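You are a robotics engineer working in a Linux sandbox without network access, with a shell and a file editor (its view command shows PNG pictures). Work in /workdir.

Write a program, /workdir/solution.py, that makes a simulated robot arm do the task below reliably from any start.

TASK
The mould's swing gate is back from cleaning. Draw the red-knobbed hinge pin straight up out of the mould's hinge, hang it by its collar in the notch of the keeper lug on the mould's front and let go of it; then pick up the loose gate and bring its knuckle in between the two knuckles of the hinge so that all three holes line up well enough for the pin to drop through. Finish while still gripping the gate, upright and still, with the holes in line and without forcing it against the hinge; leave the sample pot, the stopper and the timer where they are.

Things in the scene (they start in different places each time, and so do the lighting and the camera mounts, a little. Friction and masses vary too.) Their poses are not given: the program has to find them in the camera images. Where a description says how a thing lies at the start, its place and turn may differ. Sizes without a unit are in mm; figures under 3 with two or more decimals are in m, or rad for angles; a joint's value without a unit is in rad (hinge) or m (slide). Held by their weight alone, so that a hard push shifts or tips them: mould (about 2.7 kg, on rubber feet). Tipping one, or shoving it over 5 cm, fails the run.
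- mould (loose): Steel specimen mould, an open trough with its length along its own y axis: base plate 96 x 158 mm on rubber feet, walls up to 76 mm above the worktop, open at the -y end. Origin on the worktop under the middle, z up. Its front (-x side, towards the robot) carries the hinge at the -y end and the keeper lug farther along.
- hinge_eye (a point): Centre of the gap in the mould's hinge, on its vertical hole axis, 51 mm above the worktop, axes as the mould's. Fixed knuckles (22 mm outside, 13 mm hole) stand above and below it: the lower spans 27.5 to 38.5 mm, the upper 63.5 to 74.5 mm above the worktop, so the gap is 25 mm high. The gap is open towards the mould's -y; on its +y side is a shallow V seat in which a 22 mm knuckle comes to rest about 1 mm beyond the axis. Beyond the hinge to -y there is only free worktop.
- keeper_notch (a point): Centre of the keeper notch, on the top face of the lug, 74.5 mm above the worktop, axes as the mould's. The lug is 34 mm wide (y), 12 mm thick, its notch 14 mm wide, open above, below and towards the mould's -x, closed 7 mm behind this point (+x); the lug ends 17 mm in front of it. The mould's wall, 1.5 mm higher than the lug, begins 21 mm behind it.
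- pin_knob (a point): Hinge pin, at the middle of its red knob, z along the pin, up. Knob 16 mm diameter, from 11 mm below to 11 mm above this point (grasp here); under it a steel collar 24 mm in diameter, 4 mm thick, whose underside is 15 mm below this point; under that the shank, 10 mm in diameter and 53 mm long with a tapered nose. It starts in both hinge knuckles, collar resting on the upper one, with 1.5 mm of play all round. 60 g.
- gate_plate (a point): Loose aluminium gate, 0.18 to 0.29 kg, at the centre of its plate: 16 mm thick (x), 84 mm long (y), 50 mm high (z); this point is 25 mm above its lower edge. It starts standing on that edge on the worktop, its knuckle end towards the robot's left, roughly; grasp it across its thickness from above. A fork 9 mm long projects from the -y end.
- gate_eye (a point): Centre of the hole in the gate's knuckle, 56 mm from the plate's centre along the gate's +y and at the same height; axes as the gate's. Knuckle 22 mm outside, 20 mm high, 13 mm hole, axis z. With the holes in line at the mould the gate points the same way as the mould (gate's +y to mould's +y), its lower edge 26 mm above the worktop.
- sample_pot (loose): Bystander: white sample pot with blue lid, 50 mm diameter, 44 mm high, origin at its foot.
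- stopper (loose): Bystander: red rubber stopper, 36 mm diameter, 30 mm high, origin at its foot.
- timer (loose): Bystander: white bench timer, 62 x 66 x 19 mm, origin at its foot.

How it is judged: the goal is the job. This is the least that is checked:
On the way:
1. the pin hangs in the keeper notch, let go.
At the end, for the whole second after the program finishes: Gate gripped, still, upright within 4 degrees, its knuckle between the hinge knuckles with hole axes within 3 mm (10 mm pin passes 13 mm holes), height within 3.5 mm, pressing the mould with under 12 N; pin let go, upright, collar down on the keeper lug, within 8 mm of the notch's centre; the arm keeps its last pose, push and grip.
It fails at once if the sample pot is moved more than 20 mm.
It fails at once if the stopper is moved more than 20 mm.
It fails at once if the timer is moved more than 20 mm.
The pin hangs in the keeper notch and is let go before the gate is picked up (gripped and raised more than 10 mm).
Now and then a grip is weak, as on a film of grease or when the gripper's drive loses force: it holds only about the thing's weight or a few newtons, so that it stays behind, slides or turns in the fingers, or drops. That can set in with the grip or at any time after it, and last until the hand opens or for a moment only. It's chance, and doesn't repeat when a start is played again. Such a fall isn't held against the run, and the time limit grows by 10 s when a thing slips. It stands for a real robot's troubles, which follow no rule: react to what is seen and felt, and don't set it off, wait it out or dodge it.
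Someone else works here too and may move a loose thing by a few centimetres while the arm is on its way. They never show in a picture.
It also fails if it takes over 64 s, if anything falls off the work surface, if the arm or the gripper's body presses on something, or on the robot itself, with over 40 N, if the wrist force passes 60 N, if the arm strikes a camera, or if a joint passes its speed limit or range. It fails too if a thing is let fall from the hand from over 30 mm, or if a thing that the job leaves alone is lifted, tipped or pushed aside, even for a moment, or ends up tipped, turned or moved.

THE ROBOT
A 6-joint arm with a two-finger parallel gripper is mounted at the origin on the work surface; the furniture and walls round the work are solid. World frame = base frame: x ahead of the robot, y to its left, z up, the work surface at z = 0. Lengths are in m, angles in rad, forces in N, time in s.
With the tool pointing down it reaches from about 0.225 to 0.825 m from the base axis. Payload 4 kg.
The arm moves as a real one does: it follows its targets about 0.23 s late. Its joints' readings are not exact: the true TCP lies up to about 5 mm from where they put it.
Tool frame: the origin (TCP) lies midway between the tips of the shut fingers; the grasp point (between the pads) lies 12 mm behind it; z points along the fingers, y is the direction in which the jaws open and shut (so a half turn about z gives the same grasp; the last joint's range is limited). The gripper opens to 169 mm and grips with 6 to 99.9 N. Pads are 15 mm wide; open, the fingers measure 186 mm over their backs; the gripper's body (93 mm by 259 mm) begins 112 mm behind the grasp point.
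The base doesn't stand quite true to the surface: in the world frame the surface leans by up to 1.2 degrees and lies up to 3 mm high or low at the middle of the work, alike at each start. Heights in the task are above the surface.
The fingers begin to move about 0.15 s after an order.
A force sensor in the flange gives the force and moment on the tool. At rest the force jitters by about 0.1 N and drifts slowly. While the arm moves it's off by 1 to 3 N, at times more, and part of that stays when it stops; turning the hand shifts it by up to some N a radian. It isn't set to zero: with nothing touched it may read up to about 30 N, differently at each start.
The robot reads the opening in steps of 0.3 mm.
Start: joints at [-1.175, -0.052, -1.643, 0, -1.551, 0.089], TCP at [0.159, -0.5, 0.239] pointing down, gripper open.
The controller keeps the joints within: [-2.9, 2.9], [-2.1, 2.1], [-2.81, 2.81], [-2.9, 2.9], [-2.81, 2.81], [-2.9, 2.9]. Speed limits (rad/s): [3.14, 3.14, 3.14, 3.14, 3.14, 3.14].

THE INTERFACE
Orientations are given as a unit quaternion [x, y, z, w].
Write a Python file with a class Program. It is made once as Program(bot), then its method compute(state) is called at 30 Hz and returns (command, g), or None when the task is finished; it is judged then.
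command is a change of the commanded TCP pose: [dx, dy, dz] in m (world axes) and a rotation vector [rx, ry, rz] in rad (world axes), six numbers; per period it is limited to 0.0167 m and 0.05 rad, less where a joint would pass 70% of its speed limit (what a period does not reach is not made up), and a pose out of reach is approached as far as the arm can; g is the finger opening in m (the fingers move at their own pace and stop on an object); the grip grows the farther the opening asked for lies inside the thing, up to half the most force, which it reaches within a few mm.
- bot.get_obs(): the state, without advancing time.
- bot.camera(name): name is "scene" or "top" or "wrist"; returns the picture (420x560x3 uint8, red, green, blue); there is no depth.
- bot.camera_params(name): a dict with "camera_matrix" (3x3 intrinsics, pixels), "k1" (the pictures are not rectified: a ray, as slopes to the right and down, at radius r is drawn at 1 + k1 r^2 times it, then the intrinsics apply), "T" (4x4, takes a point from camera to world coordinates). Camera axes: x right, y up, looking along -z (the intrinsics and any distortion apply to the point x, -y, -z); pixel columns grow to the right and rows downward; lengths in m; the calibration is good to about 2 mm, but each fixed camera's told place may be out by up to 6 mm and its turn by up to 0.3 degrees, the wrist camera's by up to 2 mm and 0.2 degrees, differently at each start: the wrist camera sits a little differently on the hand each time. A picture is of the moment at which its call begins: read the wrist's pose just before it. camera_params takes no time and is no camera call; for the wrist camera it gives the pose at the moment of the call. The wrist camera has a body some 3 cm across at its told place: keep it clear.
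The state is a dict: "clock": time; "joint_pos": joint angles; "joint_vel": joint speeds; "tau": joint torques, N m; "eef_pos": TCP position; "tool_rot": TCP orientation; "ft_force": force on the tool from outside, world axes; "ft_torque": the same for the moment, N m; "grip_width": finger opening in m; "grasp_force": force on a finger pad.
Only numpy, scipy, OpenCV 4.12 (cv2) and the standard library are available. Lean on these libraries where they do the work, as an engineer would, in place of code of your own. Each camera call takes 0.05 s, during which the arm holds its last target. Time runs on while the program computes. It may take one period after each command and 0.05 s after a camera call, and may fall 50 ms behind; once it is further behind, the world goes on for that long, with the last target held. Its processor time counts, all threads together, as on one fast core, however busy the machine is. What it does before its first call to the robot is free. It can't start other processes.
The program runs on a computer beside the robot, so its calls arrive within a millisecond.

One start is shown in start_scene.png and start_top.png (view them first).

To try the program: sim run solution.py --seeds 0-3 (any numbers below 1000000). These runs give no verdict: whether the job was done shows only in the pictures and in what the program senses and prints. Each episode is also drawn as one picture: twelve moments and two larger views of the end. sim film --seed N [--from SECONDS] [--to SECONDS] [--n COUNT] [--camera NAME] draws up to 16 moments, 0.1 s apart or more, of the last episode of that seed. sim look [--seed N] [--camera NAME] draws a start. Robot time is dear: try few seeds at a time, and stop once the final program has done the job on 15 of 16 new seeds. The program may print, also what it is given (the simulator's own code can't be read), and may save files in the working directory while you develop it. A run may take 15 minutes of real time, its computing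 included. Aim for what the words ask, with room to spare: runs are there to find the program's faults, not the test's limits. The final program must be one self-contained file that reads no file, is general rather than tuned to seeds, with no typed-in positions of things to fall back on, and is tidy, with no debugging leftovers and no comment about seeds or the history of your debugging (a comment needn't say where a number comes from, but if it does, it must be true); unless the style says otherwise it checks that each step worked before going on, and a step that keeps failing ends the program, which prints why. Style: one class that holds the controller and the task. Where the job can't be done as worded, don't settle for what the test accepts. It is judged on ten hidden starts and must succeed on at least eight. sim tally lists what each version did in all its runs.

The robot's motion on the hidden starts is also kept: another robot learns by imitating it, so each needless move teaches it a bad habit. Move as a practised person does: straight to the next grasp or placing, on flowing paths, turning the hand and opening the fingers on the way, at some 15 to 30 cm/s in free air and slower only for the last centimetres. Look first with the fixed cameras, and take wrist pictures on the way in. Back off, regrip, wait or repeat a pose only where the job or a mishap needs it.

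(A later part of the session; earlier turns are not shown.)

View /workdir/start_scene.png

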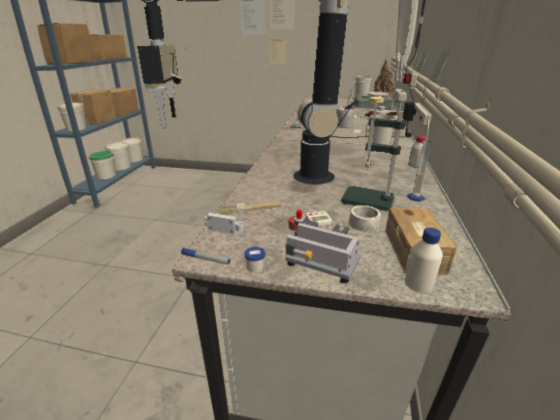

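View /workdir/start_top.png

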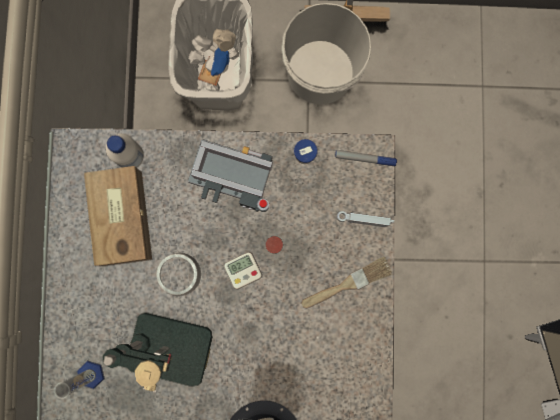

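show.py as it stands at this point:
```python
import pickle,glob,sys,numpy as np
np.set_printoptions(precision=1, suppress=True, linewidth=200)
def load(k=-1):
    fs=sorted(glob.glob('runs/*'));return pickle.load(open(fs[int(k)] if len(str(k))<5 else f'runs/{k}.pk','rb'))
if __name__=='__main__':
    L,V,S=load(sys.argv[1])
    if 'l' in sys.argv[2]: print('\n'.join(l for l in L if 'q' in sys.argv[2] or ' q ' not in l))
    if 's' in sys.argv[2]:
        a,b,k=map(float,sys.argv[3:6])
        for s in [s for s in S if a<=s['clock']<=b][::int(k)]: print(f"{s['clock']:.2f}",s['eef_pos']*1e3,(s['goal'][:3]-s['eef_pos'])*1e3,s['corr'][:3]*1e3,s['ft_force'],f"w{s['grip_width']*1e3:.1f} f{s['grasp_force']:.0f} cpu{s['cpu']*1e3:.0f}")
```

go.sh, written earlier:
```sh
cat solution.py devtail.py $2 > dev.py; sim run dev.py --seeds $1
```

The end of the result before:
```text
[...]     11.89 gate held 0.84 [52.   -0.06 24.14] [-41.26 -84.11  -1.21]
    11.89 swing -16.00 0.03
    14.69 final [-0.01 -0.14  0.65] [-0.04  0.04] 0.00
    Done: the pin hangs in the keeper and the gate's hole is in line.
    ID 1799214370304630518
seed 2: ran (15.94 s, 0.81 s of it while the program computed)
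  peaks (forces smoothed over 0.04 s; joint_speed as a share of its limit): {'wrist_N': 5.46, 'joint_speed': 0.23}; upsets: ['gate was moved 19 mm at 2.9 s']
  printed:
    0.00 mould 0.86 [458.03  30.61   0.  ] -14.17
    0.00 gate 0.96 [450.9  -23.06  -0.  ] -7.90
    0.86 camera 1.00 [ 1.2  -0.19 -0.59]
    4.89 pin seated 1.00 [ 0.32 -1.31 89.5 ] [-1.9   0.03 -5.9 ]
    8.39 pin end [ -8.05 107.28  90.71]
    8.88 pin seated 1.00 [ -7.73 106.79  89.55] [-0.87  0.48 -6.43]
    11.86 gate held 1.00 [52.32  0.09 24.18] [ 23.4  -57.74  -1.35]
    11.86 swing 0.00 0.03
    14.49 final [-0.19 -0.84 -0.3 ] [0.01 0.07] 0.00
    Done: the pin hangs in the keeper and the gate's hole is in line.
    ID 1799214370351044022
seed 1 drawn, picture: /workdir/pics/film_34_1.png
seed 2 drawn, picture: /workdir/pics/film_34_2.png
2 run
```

```bash
cd /workdir; cat > feel.py <<'E'
_B2=Program
class Program(_B2):
    def do_job(s):
        yield from super().do_job()
        for _ in range(12): s.steer(s.goal,.01); yield
        home=pose_to_frame(s.goal)
        for name,d in (('up',(0,0,1)),('down',(0,0,-1)),('seat',(0,1,0))):
            f0=s.state['ft_force'];u=s.mould[:3,:3]@d;tgt=frame(*u*.006)@home;rec=[]
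            def ab():
                f=(f0-s.state['ft_force'])@u;rec.append((((inv(s.at_hinge(0))@s.hand()@s.held)[:3,3]@(inv(s.at_hinge(0))[:3,:3]@u))/MM,f));return f>4
            yield from s.move(lambda:tgt,.004,1e-4,1e-4,abort=ab)
            print(name,np.array(rec[::-2][:7][::-1]).T.round(1).tolist())
            yield from s.move(lambda:home,.02,2e-4,8e-4)
            for _ in range(6): s.steer(s.goal,.01); yield
E
bash go.sh 3-6 feel.py | grep -v camera; python3 show.py 1799214370304630518 ls 0 99 3 | tail -175
```

View /workdir/pics/film_34_1.png

```text
seed 3: ran (23.88 s, 0.42 s of it while the program computed)
  peaks (forces smoothed over 0.04 s; joint_speed as a share of its limit): {'wrist_N': 8.61, 'joint_speed': 0.23}; upsets: ['gate was moved 25 mm at 1.7 s']
  printed:
    0.00 mould 0.86 [520.08  32.74  -0.  ] 2.84
    0.00 gate 0.96 [ 468.79 -158.17   -0.  ] -6.78
    4.63 pin seated 1.00 [ 0.22 -1.36 89.47] [-1.88  0.09 -5.78]
    8.22 pin end [ -7.91 107.1   90.8 ]
    8.65 pin seated 1.00 [ -7.56 106.47  89.53] [-2.05  0.62 -4.67]
    12.17 gate held 1.00 [52.   -0.07 23.44] [ -74.05 -165.83   -1.25]
    12.17 swing 0.00 0.03
    16.07 final [-0.46 -0.73 -0.44] [0.02 0.15] 0.00
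    Done: the pin hangs in the keeper and the gate's hole is in line.
    up [[1.5, 2.1, 2.5, 2.7, 2.8, 2.8, 2.8], [0.1, -0.1, 0.4, 2.1, 2.9, 3.6, 4.4]]
    down [[2.3, 2.5, 2.6, 2.7, 2.7, 2.7, 2.8], [0.7, 0.9, 2.1, 2.7, 3.2, 3.7, 4.4]]
    seat [[0.9, 1.2, 1.2, 1.2, 1.2, 1.2, 1.2], [0.9, 1.4, 2.9, 3.6, 3.8, 3.6, 4.3]]
    ID 1799214437832137827
seed 4: ran (28.42 s, 0.5 s of it while the program computed)
  peaks (forces smoothed over 0.04 s; joint_speed as a share of its limit): {'wrist_N': 9.5, 'joint_speed': 0.26}
  printed:
    0.00 mould 0.86 [445.12 -38.58  -0.01] -14.74
    0.00 gate 1.00 [ 540.95 -125.29   -0.  ] -5.82
    4.38 pin seated 1.00 [ 0.15 -1.   89.53] [-1.31 -0.02 -5.7 ]
    8.03 pin end [ -8.38 107.75  91.39]
    8.47 pin seated 1.00 [ -8.01 107.05  89.6 ] [ 0.3   1.61 -5.29]
    11.70 gate held 0.80 [52.2   0.01 24.11] [114.36 -59.67  -2.42]
    11.70 swing -9.00 0.06
    16.37 final [ 0.2  -0.46  0.28] [ 0.03 -0.19] 0.25
    Done: the pin hangs in the keeper and the gate's hole is in line.
    up [[0.5, 0.7, 1.1, 1.4, 1.8, 2.2, 2.4], [-0.2, 0.0, 0.3, 0.2, 0.7, 2.6, 4.1]]
    down [[1.3, 1.7, 2.3, 2.7, 2.9, 3.1, 3.3], [-0.1, 0.1, -0.1, 0.7, 2.4, 3.9, 5.3]]
    seat [[0.6, 0.8, 1.0, 1.1, 1.4, 1.4, 1.5], [1.1, 1.8, 3.5, 3.3, 3.1, 3.4, 4.6]]
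    ID 1799214437666924776
seed 5: ran (21.77 s, 0.4 s of it while the program computed)
  peaks (forces smoothed over 0.04 s; joint_speed as a share of its limit): {'wrist_N': 12.95, 'joint_speed': 0.26}
  printed:
    0.00 mould 0.86 [471.56 -31.95  -0.  ] -7.62
    0.00 gate 0.96 [ 527.09 -146.68    0.  ] -23.55
    4.32 pin seated 1.00 [ 0.19 -0.61 89.52] [-1.07  0.01 -5.57]
    7.90 pin end [ -8.11 107.78  91.59]
    8.33 pin seated 1.00 [ -7.75 107.07  89.59] [-0.75  1.44 -4.68]
    11.67 gate held 0.84 [51.83  0.07 24.09] [  69.46 -106.69   -3.32]
    11.67 swing 1.00 0.06
    15.92 final [-0.23  0.22  0.17] [ 0.03 -0.2 ] 0.43
    Done: the pin hangs in the keeper and the gate's hole is in line.
    up [[0.3, 0.3, 0.4, 0.4, 0.5, 0.6, 0.6], [0.3, 0.8, 1.5, 2.2, 2.7, 3.4, 4.2]]
    down [[-1.0, -1.1, -1.1, -1.0, -0.8, -0.7, -0.5], [-2.0, -2.9, -2.9, -1.7, 0.2, 2.4, 4.1]]
    seat [[-0.5, -0.1, 0.5, 0.9, 1.4, 1.6, 1.6], [0.5, 0.2, 0.3, 1.3, 1.8, 3.5, 4.5]]
    ID 1799214437814171746
seed 6: ran (26.19 s, 0.54 s of it while the program computed)
  peaks (forces smoothed over 0.04 s; joint_speed as a share of its limit): {'wrist_N': 13.57, 'joint_speed': 0.37}
  printed:
    0.00 mould 0.88 [461.2   18.59  -0.  ] -4.15
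    0.00 gate 0.96 [438.32 -61.86   0.  ] 28.92
    4.59 pin seated 1.00 [ 0.06 -0.88 89.51] [-1.19 -0.02 -5.97]
    8.18 pin end [ -8.22 107.45  90.82]
    8.61 pin seated 1.00 [ -7.87 106.87  89.58] [ 0.17  0.62 -6.03]
    11.69 gate held 0.92 [52.43 -0.04 24.15] [-19.07 -82.13   1.34]
    11.69 swing 0.00 0.03
    14.14 final [ -0.43 -21.13  -0.39] [-0.    0.83] 1.17
    16.44 final [-0.47 -0.27 -0.45] [ 0.03 -0.01] 0.92
    Done: the pin hangs in the keeper and the gate's hole is in line.
    up [[-0.4, -0.4, -0.4, -0.3, -0.1], [0.2, 0.1, 1.1, 2.5, 4.3]]
    down [[-0.6, -0.6, -0.6, -0.6, -0.6, -0.2, 0.3], [0.1, -0.1, 0.4, -0.1, 0.7, 0.4, 5.0]]
    seat [[1.1, 1.4, 1.6, 1.6, 1.6, 1.7, 1.7], [2.7, 3.0, 3.4, 3.2, 3.3, 3.4, 4.4]]
    ID 1799214437665080350
seed 3 drawn, picture: /workdir/pics/film_38_3.png
seed 4 drawn, picture: /workdir/pics/film_38_4.png
seed 5 drawn, picture: /workdir/pics/film_38_5.png
seed 6 drawn, picture: /workdir/pics/film_38_6.png
4 run
4.91   pin in hand 1.00 [-1.14 -0.01 -6.05]
5.22   mould [516.92  21.1    1.57] [-1.28  0.79] 15.21 0.10
5.22   pin in hand 1.00 [-1.1   0.03 -6.17]
5.54   mould [517.11  21.11   1.43] [-1.3   0.78] 15.24 0.10
5.54   pin in hand 1.00 [-1.07  0.02 -6.42]
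5.86   mould [517.34  20.69   1.32] [-1.32  0.78] 15.20 0.09
5.86   pin in hand 1.00 [-1.04  0.05 -6.5 ]
6.17   mould [517.5   20.86   1.06] [-1.36  0.77] 15.17 0.09
6.17   pin in hand 1.00 [-1.02  0.03 -6.55]
6.49   mould [517.41  21.21   1.54] [-1.38  0.76] 15.19 0.09
6.49   pin in hand 1.00 [-0.98  0.01 -6.6 ]
6.81   mould [517.53  21.23   1.26] [-1.39  0.74] 15.19 0.08
6.81   pin in hand 1.00 [-0.93 -0.02 -6.71]
7.12   mould [517.53  21.19   1.28] [-1.39  0.72] 15.21 0.08
7.12   pin in hand 1.00 [-0.89 -0.03 -6.96]
7.44   mould [517.24  21.26   1.7 ] [-1.38  0.71] 15.19 0.08
7.44   pin in hand 1.00 [-0.88 -0.02 -6.76]
7.76   mould [517.1   21.31   1.7 ] [-1.36  0.71] 15.18 0.08
7.76   pin in hand 1.00 [-0.88 -0.   -6.72]
8.07   mould [516.88  21.34   1.96] [-1.35  0.71] 15.16 0.08
8.07   pin in hand 1.00 [-0.88 -0.03 -6.74]
8.26 pin end [ -7.43 107.32  90.9 ]
8.69   mould [517.01  21.3    1.82] [-1.35  0.71] 15.20 0.07
8.69 pin seated 1.00 [ -7.29 106.72  89.57] [-0.92  1.14 -5.29]
8.74   gate [492.38 -62.1    2.  ] 13.80 -0.27
8.79   mould [517.16  21.39   1.72] [-1.34  0.7 ] 15.25 0.07
9.04   mould [517.16  21.31   1.72] [-1.34  0.69] 15.21 0.07
9.36   mould [517.4   21.17   1.17] [-1.34  0.67] 15.23 0.07
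9.68   mould [517.21  21.1    1.25] [-1.32  0.67] 15.25 0.07
9.99   gate [500.24 -71.58   0.83] 13.99 -1.10
9.99   mould [517.28  20.31   0.8 ] [-1.3   0.67] 15.36 0.07
10.31   gate [500.08 -71.88   0.05] 13.91 -1.44
10.62   gate [499.89 -71.91   0.17] 13.87 -1.32
10.94   gate [499.78 -71.89   0.08] 13.91 -1.40
11.26   gate [499.67 -71.81   0.28] 13.83 -1.20
11.57   gate [499.62 -71.78   0.14] 13.86 -1.34
11.89 gate held 0.84 [52.   -0.06 24.14] [-41.26 -84.11  -1.21]
11.89 swing -16.00 0.03
11.94   gate in hand 0.92 [-0.07 -0.06  1.58] [-0.44 -0.   -0.06]
12.19   gate in hand 0.92 [-0.04 -0.09  1.66] [-0.56 -0.   -0.08]
12.51   gate in hand 1.00 [-0.1  -0.1   1.57] [-0.59 -0.   -0.14]
12.82   gate in hand 0.94 [-0.06 -0.26  1.34] [-0.78  0.   -0.09]
13.14   gate in hand 0.92 [-0.07 -0.11  1.67] [-0.55  0.01 -0.04]
13.46   gate in hand 0.92 [-0.09 -0.09  1.61] [-0.59  0.01 -0.05]
13.78   mould [516.82  20.23   0.35] [-1.3   0.67] 15.47 0.07
13.78   gate in hand 0.92 [-0.1  -0.21  1.46] [-0.71  0.01 -0.04]
14.09   mould [516.87  20.32   0.56] [-1.31  0.67] 15.55 0.07
14.09   gate in hand 0.90 [-0.11 -0.01  1.71] [-0.48  0.01 -0.04]
14.41   mould [516.9   20.42   0.42] [-1.31  0.66] 15.41 0.06
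14.41   gate in hand 0.80 [-0.12 -0.11  1.6 ] [-0.59  0.01 -0.03]
14.69   mould [516.96  20.46   0.26] [-1.31  0.66] 15.37 0.06
14.69   gate in hand 0.80 [-0.11 -0.2   1.47] [-0.6   0.01 -0.  ]
14.69 final [-0.01 -0.14  0.65] [-0.04  0.04] 0.00
0.00 [ 160.8 -500.3  238.3] [ 0.5  0.7 -0.1] [-0.  0. -0.] [ 1.  -7.3 -3.2] w169.1 f0 cpu910
0.68 [ 160.8 -500.3  238.4] [ 4.9  7.4 -1. ] [ 0.  0. -0.] [ 0.7 -7.3 -3.6] w169.1 f0 cpu1
0.78 [ 160.8 -500.   239.7] [13.6 20.4 -3.9] [ 0.4  0.6 -0.7] [ 1.  -7.3 -3.5] w163.5 f0 cpu1
0.88 [ 163.5 -494.5  239.2] [24.  34.9 -6. ] [ 1.5  1.2 -1.6] [-0.2 -8.1 -3. ] w141.7 f0 cpu1
0.97 [ 171.1 -482.7  237.2] [31.6 46.4 -6.8] [ 1.6  0.7 -1.6] [ 1.2 -8.2 -3.2] w116.7 f0 cpu2
1.07 [ 182.7 -466.   234.8] [35.2 53.  -7.2] [ 1.3  0.3 -1.7] [ 0.5 -6.6 -2.8] w91.5 f0 cpu1
1.18 [ 196.4 -446.2  232.3] [36.8 56.5 -7.6] [ 0.9  0.  -1.8] [ 0.4 -6.4 -4.1] w66.2 f0 cpu2
1.27 [ 211.  -424.7  229.6] [37.5 58.4 -7.8] [ 0.4 -0.1 -2. ] [ 2.2 -5.6 -2.5] w41.3 f0 cpu3
1.38 [ 225.8 -402.3  226.8] [38.  59.2 -7.9] [ 0.1 -0.2 -2.2] [ 2.5 -5.2 -2.7] w33.3 f0 cpu1
1.48 [ 240.6 -379.6  223.8] [38.3 59.8 -7.8] [-0.1 -0.2 -2.2] [ 3.  -4.5 -2.6] w32.0 f0 cpu4
1.57 [ 255.6 -356.5  220.8] [38.7 60.1 -7.6] [-0.3 -0.2 -2.3] [ 2.1 -4.1 -4.2] w32.0 f0 cpu1
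1.68 [ 270.6 -333.4  217.9] [38.9 60.2 -7.5] [-0.4 -0.1 -2.3] [ 1.2 -4.  -3.1] w32.0 f0 cpu1
1.77 [ 285.8 -310.3  214.9] [39.  60.4 -7.4] [-0.5 -0.  -2.2] [ 1.4 -3.6 -3.2] w32.0 f0 cpu1
1.88 [ 301.  -287.   211.9] [39.  60.4 -7.4] [-0.6  0.1 -2.2] [ 2.6 -3.  -2.1] w32.0 f0 cpu1
1.98 [ 316.2 -263.7  209. ] [39.1 60.4 -7.3] [-0.7  0.1 -2.2] [ 1.9 -3.1 -2.9] w32.0 f0 cpu2
2.08 [ 331.5 -240.4  206.2] [39.1 60.4 -7.3] [-0.8  0.1 -2.1] [ 2.4 -2.7 -3.3] w32.0 f0 cpu1
2.17 [ 346.7 -217.   203.4] [39.1 60.3 -7.4] [-0.9  0.1 -2.1] [ 2.9 -1.4 -3.9] w32.0 f0 cpu2
2.27 [ 362.  -193.5  201.2] [39.1 60.2 -8.1] [-1.   0.1 -2.5] [ 2.1 -2.  -2.1] w32.0 f0 cpu2
2.38 [ 376.5 -169.9  197.4] [39.8 59.8 -7.2] [-0.8 -0.1 -2.4] [ 1.1 -1.4 -2. ] w32.0 f0 cpu2
2.48 [ 390.7 -146.   193.2] [40.8 59.2 -5.8] [-0.1 -0.6 -1.4] [ 0.6 -1.9 -3.8] w32.0 f0 cpu5
2.58 [ 406.  -122.7  190.4] [40.8 59.2 -5.9] [ 0.4 -0.9 -0.9] [-0.  -0.6 -3.5] w32.0 f0 cpu2
2.67 [421.5 -99.8 188. ] [40.4 59.5 -6.8] [ 0.6 -1.  -0.8] [ 0.3 -1.6 -2.5] w32.0 f0 cpu2
2.77 [437.1 -76.9 185.7] [ 38.   56.7 -11.2] [ 0.7 -1.  -0.8] [-1.5 -1.5 -2. ] w32.0 f0 cpu2
2.88 [452.2 -54.5 182.3] [ 33.5  50.5 -17.6] [ 0.8 -0.9 -0.9] [-1.1 -0.4 -3. ] w32.0 f0 cpu1
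2.98 [465.8 -33.8 176.6] [ 28.1  42.3 -23.3] [ 0.9 -0.9 -0.9] [-2.3 -1.1 -3.1] w32.0 f0 cpu1
3.08 [477.2 -16.1 168.2] [ 22.6  33.6 -26.7] [ 1.1 -0.9 -0.8] [-1.9 -1.6 -3.1] w32.0 f0 cpu1
3.23 [490.1   4.4 152.9] [ 15.6  18.  -21.9] [ 1.6 -0.9 -0.6] [-0.7 -0.7 -4.2] w32.0 f0 cpu1
3.33 [495.7  12.9 144. ] [ 16.    9.1 -20.8] [ 2.2 -1.  -0.4] [-2.6 -1.  -3.1] w32.0 f0 cpu1
3.42 [502.   18.2 135.8] [ 12.3   3.5 -17.9] [ 2.3 -1.2 -0.4] [-1.9 -0.5 -3.3] w32.0 f0 cpu2
3.58 [510.9  20.3 126.5] [  4.1   1.6 -12.2] [ 1.5 -1.  -1. ] [-1.8 -1.7 -3.2] w32.0 f0 cpu2
3.67 [513.7  20.2 121.9] [  1.4   1.8 -16.1] [ 0.8 -0.5 -1.5] [-2.7 -2.  -3. ] w32.0 f0 cpu1
3.77 [514.4  19.6 115.9] [  0.7   2.5 -19.1] [ 0.9  0.4 -1.2] [-2.4 -1.4 -2.9] w32.0 f0 cpu33
3.92 [513.9  20.5 105.1] [  1.2   1.6 -16.5] [ 1.5  0.9 -0.5] [-2.5 -2.1 -2.9] w32.0 f0 cpu1
4.03 [513.5  21.4  98.5] [  1.6   0.8 -12.9] [ 2.1  0.8 -0.1] [-3.9 -2.1 -3.3] w32.0 f0 cpu1
4.17 [513.7  22.3  90.2] [ 1.3 -0.1 -5.7] [2.6 0.6 0.2] [-2.5 -1.9 -3.3] w32.0 f0 cpu2
4.28 [514.4  22.6  87.5] [ 0.7 -0.3 -3.2] [2.7 0.4 0.2] [-2.6 -1.8 -3.4] w32.0 f0 cpu1
4.38 [515.   22.6  86.1] [ 0.1 -0.3 -2. ] [2.6 0.3 0. ] [-2.8 -1.6 -3.2] w32.0 f0 cpu0
4.47 [515.2  22.6  85.3] [-0.2 -0.3 -1.2] [ 2.4  0.2 -0.1] [-2.9 -2.2 -3.2] w31.1 f0 cpu1
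4.58 [515.3  22.5  84.9] [-0.2 -0.2  0.1] [ 2.4  0.1 -0.3] [-2.7 -2.  -2. ] w15.1 f50 cpu73
4.78 [515.3  22.5  84.8] [-0.5  0.1  8.2] [ 2.2  0.1 -0.5] [-3.5 -1.5 -0.3] w14.8 f50 cpu1
4.88 [515.3  22.5  84.9] [-0.8  0.4 19.8] [2.1 0.  0.1] [-2.6 -1.5 -1.9] w14.8 f50 cpu1
5.03 [513.8  22.4  92.2] [ 0.4  0.9 24.1] [2.9 0.2 1.8] [-2.5 -2.  -4.1] w14.8 f50 cpu1
5.12 [513.8  22.6 101.4] [-0.   1.  26.6] [3.1 0.3 1.8] [-2.  -2.1 -3.8] w14.8 f50 cpu1
5.22 [514.1  23.  112.6] [-0.6  1.  26.6] [2.9 0.3 0.8] [-2.3 -1.3 -4. ] w14.8 f50 cpu42
5.38 [514.5  23.6 128.4] [-1.1  0.5 17.5] [ 2.6  0.3 -0.3] [-2.7 -2.2 -4.3] w14.8 f50 cpu1
5.47 [514.1  23.9 136.1] [-1.7  2.8 12.3] [ 2.4  0.2 -0.7] [-2.8 -1.9 -4. ] w14.8 f50 cpu1
5.62 [513.   25.3 143.7] [-4.2 11.4  5.7] [ 2.5  0.2 -0.7] [-3.1 -1.9 -3.6] w14.8 f50 cpu1
5.72 [511.9  28.3 146.3] [-8.8 24.6  2.7] [ 2.5  0.1 -0.6] [-2.5 -3.  -4. ] w14.8 f50 cpu1
5.83 [510.7  36.2 149. ] [-13.5  33.7  -0.7] [ 2.  -0.2 -1. ] [-2.2 -3.3 -3.3] w14.8 f50 cpu2
5.97 [505.1  55.5 149.5] [-13.9  31.4  -1.9] [ 0.6 -1.3 -1.7] [-3.7 -2.2 -3.8] w14.8 f50 cpu2
6.08 [499.   67.7 148.3] [-13.2  34.8  -1.4] [ 1.1 -2.1 -1.5] [-2.2 -2.5 -3. ] w14.8 f50 cpu1
6.17 [492.6  79.4 147.2] [-11.   34.7  -0.7] [ 1.9 -1.7 -1. ] [-2.6 -3.1 -3.8] w14.8 f50 cpu44
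6.33 [485.3  99.5 146.3] [-6.1 22.  -0.4] [ 2.7 -1.9 -0.7] [-4.2  2.9 -4.6] w14.8 f50 cpu2
6.42 [482.2 108.1 145.9] [-3.8 15.9 -0.2] [ 3.1 -1.8 -0.5] [-1.8 -1.2 -3.6] w14.8 f50 cpu3
6.58 [479.9 117.2 145.7] [-1.8  7.6  0.3] [ 3.1 -1.3 -0.4] [-2.9 -1.1 -3.6] w14.8 f50 cpu1
6.67 [479.4 120.1 145.6] [-1.4  5.   0.5] [ 2.9 -0.7 -0.3] [-2.5 -2.1 -3.8] w14.8 f50 cpu1
6.78 [479.1 121.9 145.8] [-1.1  3.3 -0.5] [ 2.7 -0.3 -0.3] [-2.5 -2.  -3.6] w14.8 f50 cpu2
6.92 [478.7 123.6 145.7] [-0.6  1.5 -7.9] [ 2.4  0.1 -0.2] [-2.2 -1.7 -3.7] w14.8 f50 cpu1
7.03 [478.8 124.2 144.4] [ -0.4   0.8 -15.5] [ 2.2  0.2 -0.4] [-2.4 -2.  -3. ] w14.8 f50 cpu2
7.12 [478.9 124.5 140. ] [ -0.3   0.4 -20.2] [ 1.9  0.4 -0.7] [-2.9 -1.8 -2.2] w14.8 f50 cpu39
7.28 [478.6 124.1 129.3] [  0.2   0.6 -18.5] [ 1.9  0.7 -0.5] [-2.4 -2.5 -3.8] w14.8 f50 cpu2
7.38 [478.8 123.8 122.3] [  0.2   0.8 -20.4] [ 1.8  1.1 -0.2] [-2.7 -2.4 -3.1] w14.8 f50 cpu1
7.53 [478.8 124.5 110.2] [  0.4  -0.1 -17.3] [1.9 1.  0.2] [-3.1 -2.  -4.1] w14.8 f50 cpu2
7.62 [478.8 124.9 103.3] [  0.5  -0.5 -17.7] [2.  0.9 0.3] [-2.3 -1.7 -3.9] w14.8 f50 cpu1
7.72 [479.  125.   96.4] [  0.3  -0.7 -13.1] [2.  0.6 0.4] [-2.  -2.1 -3.5] w14.8 f50 cpu2
7.88 [478.9 125.   88.4] [ 0.3 -0.7 -5.8] [2.2 0.4 0.4] [-2.2 -1.9 -4.3] w14.8 f50 cpu1
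7.97 [479.  125.1  85.8] [ 0.2 -0.7 -3.4] [2.3 0.1 0.2] [-1.9 -2.3 -3.6] w14.8 f50 cpu2
8.07 [479.1 125.1  84.4] [ 0.1 -0.7 -1.9] [ 2.3 -0.1 -0. ] [-2.5 -1.7 -3.2] w14.8 f50 cpu39
8.22 [479.4 124.9  84. ] [-0.4 -0.5 -1.4] [ 2.1 -0.2 -0.5] [-3.7 -1.8  1.9] w14.8 f50 cpu2
8.32 [479.5 124.8  83.9] [0. 0. 0.] [ 2.  -0.4 -1. ] [-3.8 -1.7  3.9] w14.8 f50 cpu1
8.43 [479.5 124.9  83.9] [-0.  -0.   0.1] [ 2.  -0.5 -1.2] [-3.2 -2.3 -0.6] w15.7 f0 cpu1
8.53 [479.6 124.7  83.1] [-0.1  0.2  6.3] [ 1.9 -0.4 -0.7] [-2.7 -1.6 -3.2] w29.0 f0 cpu1
8.62 [479.3 124.2  83. ] [ 0.2  0.7 18.1] [ 2.  -0.   0.1] [-2.2 -2.  -2.8] w31.7 f0 cpu1
8.88 [478.4 123.8  97.3] [ 1.4 -1.5 13.2] [2.7 0.6 1. ] [-2.7 -2.1 -2.5] w32.0 f0 cpu1
8.97 [479.2 124.1 102.5] [  1.7 -11.9  15.2] [2.6 0.6 0.8] [-3.  -1.5 -4.2] w32.0 f0 cpu1
9.12 [480.3 120.1 111.9] [  2.3 -25.7  10.4] [ 2.5 -0.3  0.2] [-3.  -1.7 -2.6] w32.0 f0 cpu1
9.22 [481.6 112.  116.8] [  3.7 -42.7   7. ] [ 2.2 -0.6 -0.3] [-1.9 -0.3 -3. ] w32.0 f0 cpu1
9.32 [483.6  97.7 120.3] [  4.6 -56.2   3.9] [ 1.6 -0.1 -0.5] [-2.9 -0.4 -2.6] w32.0 f0 cpu1
9.47 [487.3  66.1 123.4] [  3.8 -52.5   1.2] [ 0.8  1.1 -0.8] [-2.7 -1.8 -3.1] w32.0 f0 cpu2
9.57 [488.7  46.4 124.3] [  5.3 -60.6   0.7] [ 0.4  2.  -1. ] [-2.2 -0.5 -2.1] w32.0 f0 cpu1
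9.68 [490.   24.6 124.4] [  6.8 -65.3  -0.9] [ 0.9  1.9 -1.1] [-1.9 -1.  -4.3] w32.0 f0 cpu35
9.82 [492.3 -11.4 125.2] [  6.8 -51.4  -7.6] [ 1.5  2.7 -1.4] [-2.1  0.6 -2.8] w32.0 f0 cpu1
9.93 [494.  -30.7 123.6] [  6.9 -49.6 -15. ] [ 2.2  2.7 -1.6] [-2.8 -1.6 -2.7] w32.0 f0 cpu1
10.07 [497.6 -60.1 115.8] [  6.4 -34.9 -16.2] [ 2.4  2.8 -1.6] [-1.6 -6.1 -2.9] w32.0 f0 cpu1
10.18 [499.4 -74.3 109.4] [  8.2 -32.4 -18.9] [ 2.8  2.8 -1.4] [-2.4 -1.5 -2.5] w32.0 f0 cpu3
10.28 [502.9 -86.8 102.1] [  7.1 -27.8 -21. ] [ 2.6  2.5 -1.1] [-2.3 -2.7 -2.7] w32.0 f0 cpu1
10.43 [ 507.5 -102.1   89.7] [  3.7 -17.1 -16.9] [ 2.2  2.  -0.5] [-2.3 -2.  -2.9] w32.0 f0 cpu2
10.53 [ 509.4 -108.8   82.8] [  2.4 -12.4 -15.1] [ 2.1  1.4 -0.1] [-3.  -2.2 -3.4] w32.0 f0 cpu2
10.62 [ 511.2 -114.    77.1] [  0.7  -7.8 -11.4] [ 1.6  1.  -0.4] [-1.7 -2.5 -4.2] w32.0 f0 cpu34
10.78 [ 513.2 -118.6   71.3] [ -1.4  -3.4 -12.2] [ 0.8  0.7 -1.1] [-2.5 -2.  -2.9] w32.0 f0 cpu1
10.88 [ 512.7 -120.1   67.3] [ -0.9  -1.9 -17.2] [ 0.6  0.6 -1.2] [-2.2 -1.7 -2.5] w32.0 f0 cpu2
11.03 [ 511.  -121.    57.1] [  0.8  -1.  -15.9] [ 1.2  0.3 -0.7] [-2.4 -1.7 -3.3] w32.0 f0 cpu1
11.12 [ 510.7 -121.4   50.4] [  1.1  -0.7 -18.3] [ 1.7  0.2 -0.2] [-2.2 -1.9 -3.3] w32.0 f0 cpu1
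11.22 [ 510.9 -121.6   43.5] [  0.8  -0.5 -16.8] [1.9 0.1 0.1] [-2.8 -2.3 -2.9] w32.0 f0 cpu2
11.38 [ 511.  -121.8   33.4] [ 0.6 -0.2 -8.2] [2.1 0.1 0.3] [-1.6 -1.6 -3.2] w32.0 f0 cpu1
11.47 [ 511.2 -121.8   29.5] [ 0.4 -0.2 -4.7] [2.3 0.  0.4] [-2.2 -2.5 -3.4] w32.0 f0 cpu2
11.57 [ 511.4 -121.9   27.4] [ 0.2 -0.1 -2.7] [ 2.3 -0.   0.2] [-2.2 -2.1 -3.3] w32.0 f0 cpu32
11.72 [ 511.6 -121.9   26. ] [-0.1 -0.1 -1.3] [ 2.2 -0.1 -0. ] [-2.5 -2.2 -3.1] w32.0 f0 cpu1
11.82 [ 511.7 -121.9   25.4] [-0.1 -0.1 -0.8] [ 2.2 -0.1 -0.1] [-2.5 -2.3 -3.3] w26.5 f0 cpu1
12.03 [ 511.7 -121.9   25.2] [-0.2 -0.1  2. ] [ 2.1 -0.1 -0.3] [-2.7 -1.9 -0.3] w15.7 f50 cpu1
12.12 [ 511.7 -121.9   25.2] [-0.3  0.  10.7] [ 2.1 -0.2 -0.4] [-2.5 -2.2 -0.5] w15.7 f50 cpu1
12.28 [ 509.6 -122.    26.7] [ 1.7  0.2 18.2] [ 2.8 -0.1  1.4] [-2.3 -1.8 -6.9] w15.7 f50 cpu2
12.38 [ 508.1 -122.3   32.3] [ 3.2  3.1 19.8] [4.2 0.  2.6] [-3.  -2.1 -7.3] w15.7 f50 cpu1
12.47 [ 510.2 -122.2   41. ] [ 1.7 12.8 15. ] [4.3 0.4 2.1] [-2.6 -2.1 -5.9] w15.7 f50 cpu1
12.62 [ 512.9 -117.2   52.1] [ 0.2 23.9  3.9] [3.2 0.8 0.7] [-2.2 -2.1 -5.4] w15.7 f50 cpu2
12.72 [ 513.5 -110.    55.4] [ 0.6 31.3 -0.4] [2.6 0.9 0. ] [-2.8 -3.7 -5.5] w15.7 f50 cpu3
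12.82 [515.7 -98.6  57.5] [-0.7 30.4 -3.2] [ 1.3  0.6 -1. ] [-1.9 -2.2 -4.9] w15.7 f50 cpu37
12.97 [517.4 -80.   57.3] [-2.2 16.8 -3.3] [-0.1 -0.2 -2. ] [-1.1 -1.6 -5.2] w15.7 f50 cpu1
13.07 [516.3 -71.7  56.2] [-1.  10.1 -3.1] [-0.3 -1.  -2.3] [-2.  -0.2 -5.9] w15.7 f50 cpu2
13.22 [514.7 -65.3  54.1] [ 0.7  3.9 -3.4] [ 0.3 -1.1 -2.2] [-1.4 -1.3 -5.8] w15.7 f50 cpu2
13.32 [514.2 -63.5  52.4] [ 1.2  2.3 -2.3] [ 0.8 -0.9 -1.9] [-1.3 -1.3 -6.1] w15.7 f50 cpu1
13.43 [514.3 -62.3  51.4] [ 1.1  3.3 -1.5] [ 1.1 -0.8 -1.8] [-1.4 -1.6 -5.9] w15.7 f50 cpu1
13.57 [514.4 -61.9  49.9] [ 1.1  6.9 -0.1] [ 1.5 -0.3 -1.6] [-1.8 -1.6 -5.7] w15.7 f50 cpu2
13.68 [514.4 -61.2  49.2] [ 1.2 10.2  0.5] [ 1.9  0.7 -1.3] [-1.7 -2.4 -5.6] w15.7 f50 cpu2
13.78 [514.7 -57.4  48.9] [ 0.9 10.4  0.8] [ 2.1  0.8 -0.9] [-1.2 -1.7 -6.5] w15.7 f50 cpu42
13.93 [515.2 -51.2  48.8] [0.3 8.2 0.7] [ 2.1  0.4 -0.5] [-1.9 -1.3 -6.5] w15.7 f50 cpu1
14.03 [515.4 -47.8  48.7] [0.1 8.8 0.7] [ 2.1  0.1 -0.2] [-1.4 -2.1 -6.2] w15.7 f50 cpu1
14.18 [515.1 -42.8  48.1] [0.4 7.8 1.1] [2.3 0.  0.3] [-1.5 -1.4 -5.4] w15.7 f50 cpu2
14.28 [515.1 -39.9  48.3] [0.4 7.5 0.9] [2.4 0.1 0.7] [-2.1 -1.7 -5.9] w15.7 f50 cpu2
14.38 [515.4 -36.6  48.9] [0.2 5.  0.3] [ 2.4 -0.   0.6] [-2.3 -1.6 -5.8] w15.7 f50 cpu1
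14.53 [515.6 -32.9  49.5] [-0.1  1.7 -0.5] [ 2.3 -0.3  0.3] [-2.3 -1.3 -6.3] w15.7 f50 cpu1
14.62 [515.7 -31.6  49.7] [-0.2  0.4 -0.7] [ 2.2 -0.6  0.1] [-1.6 -1.3 -6.2] w15.7 f50 cpu1
```

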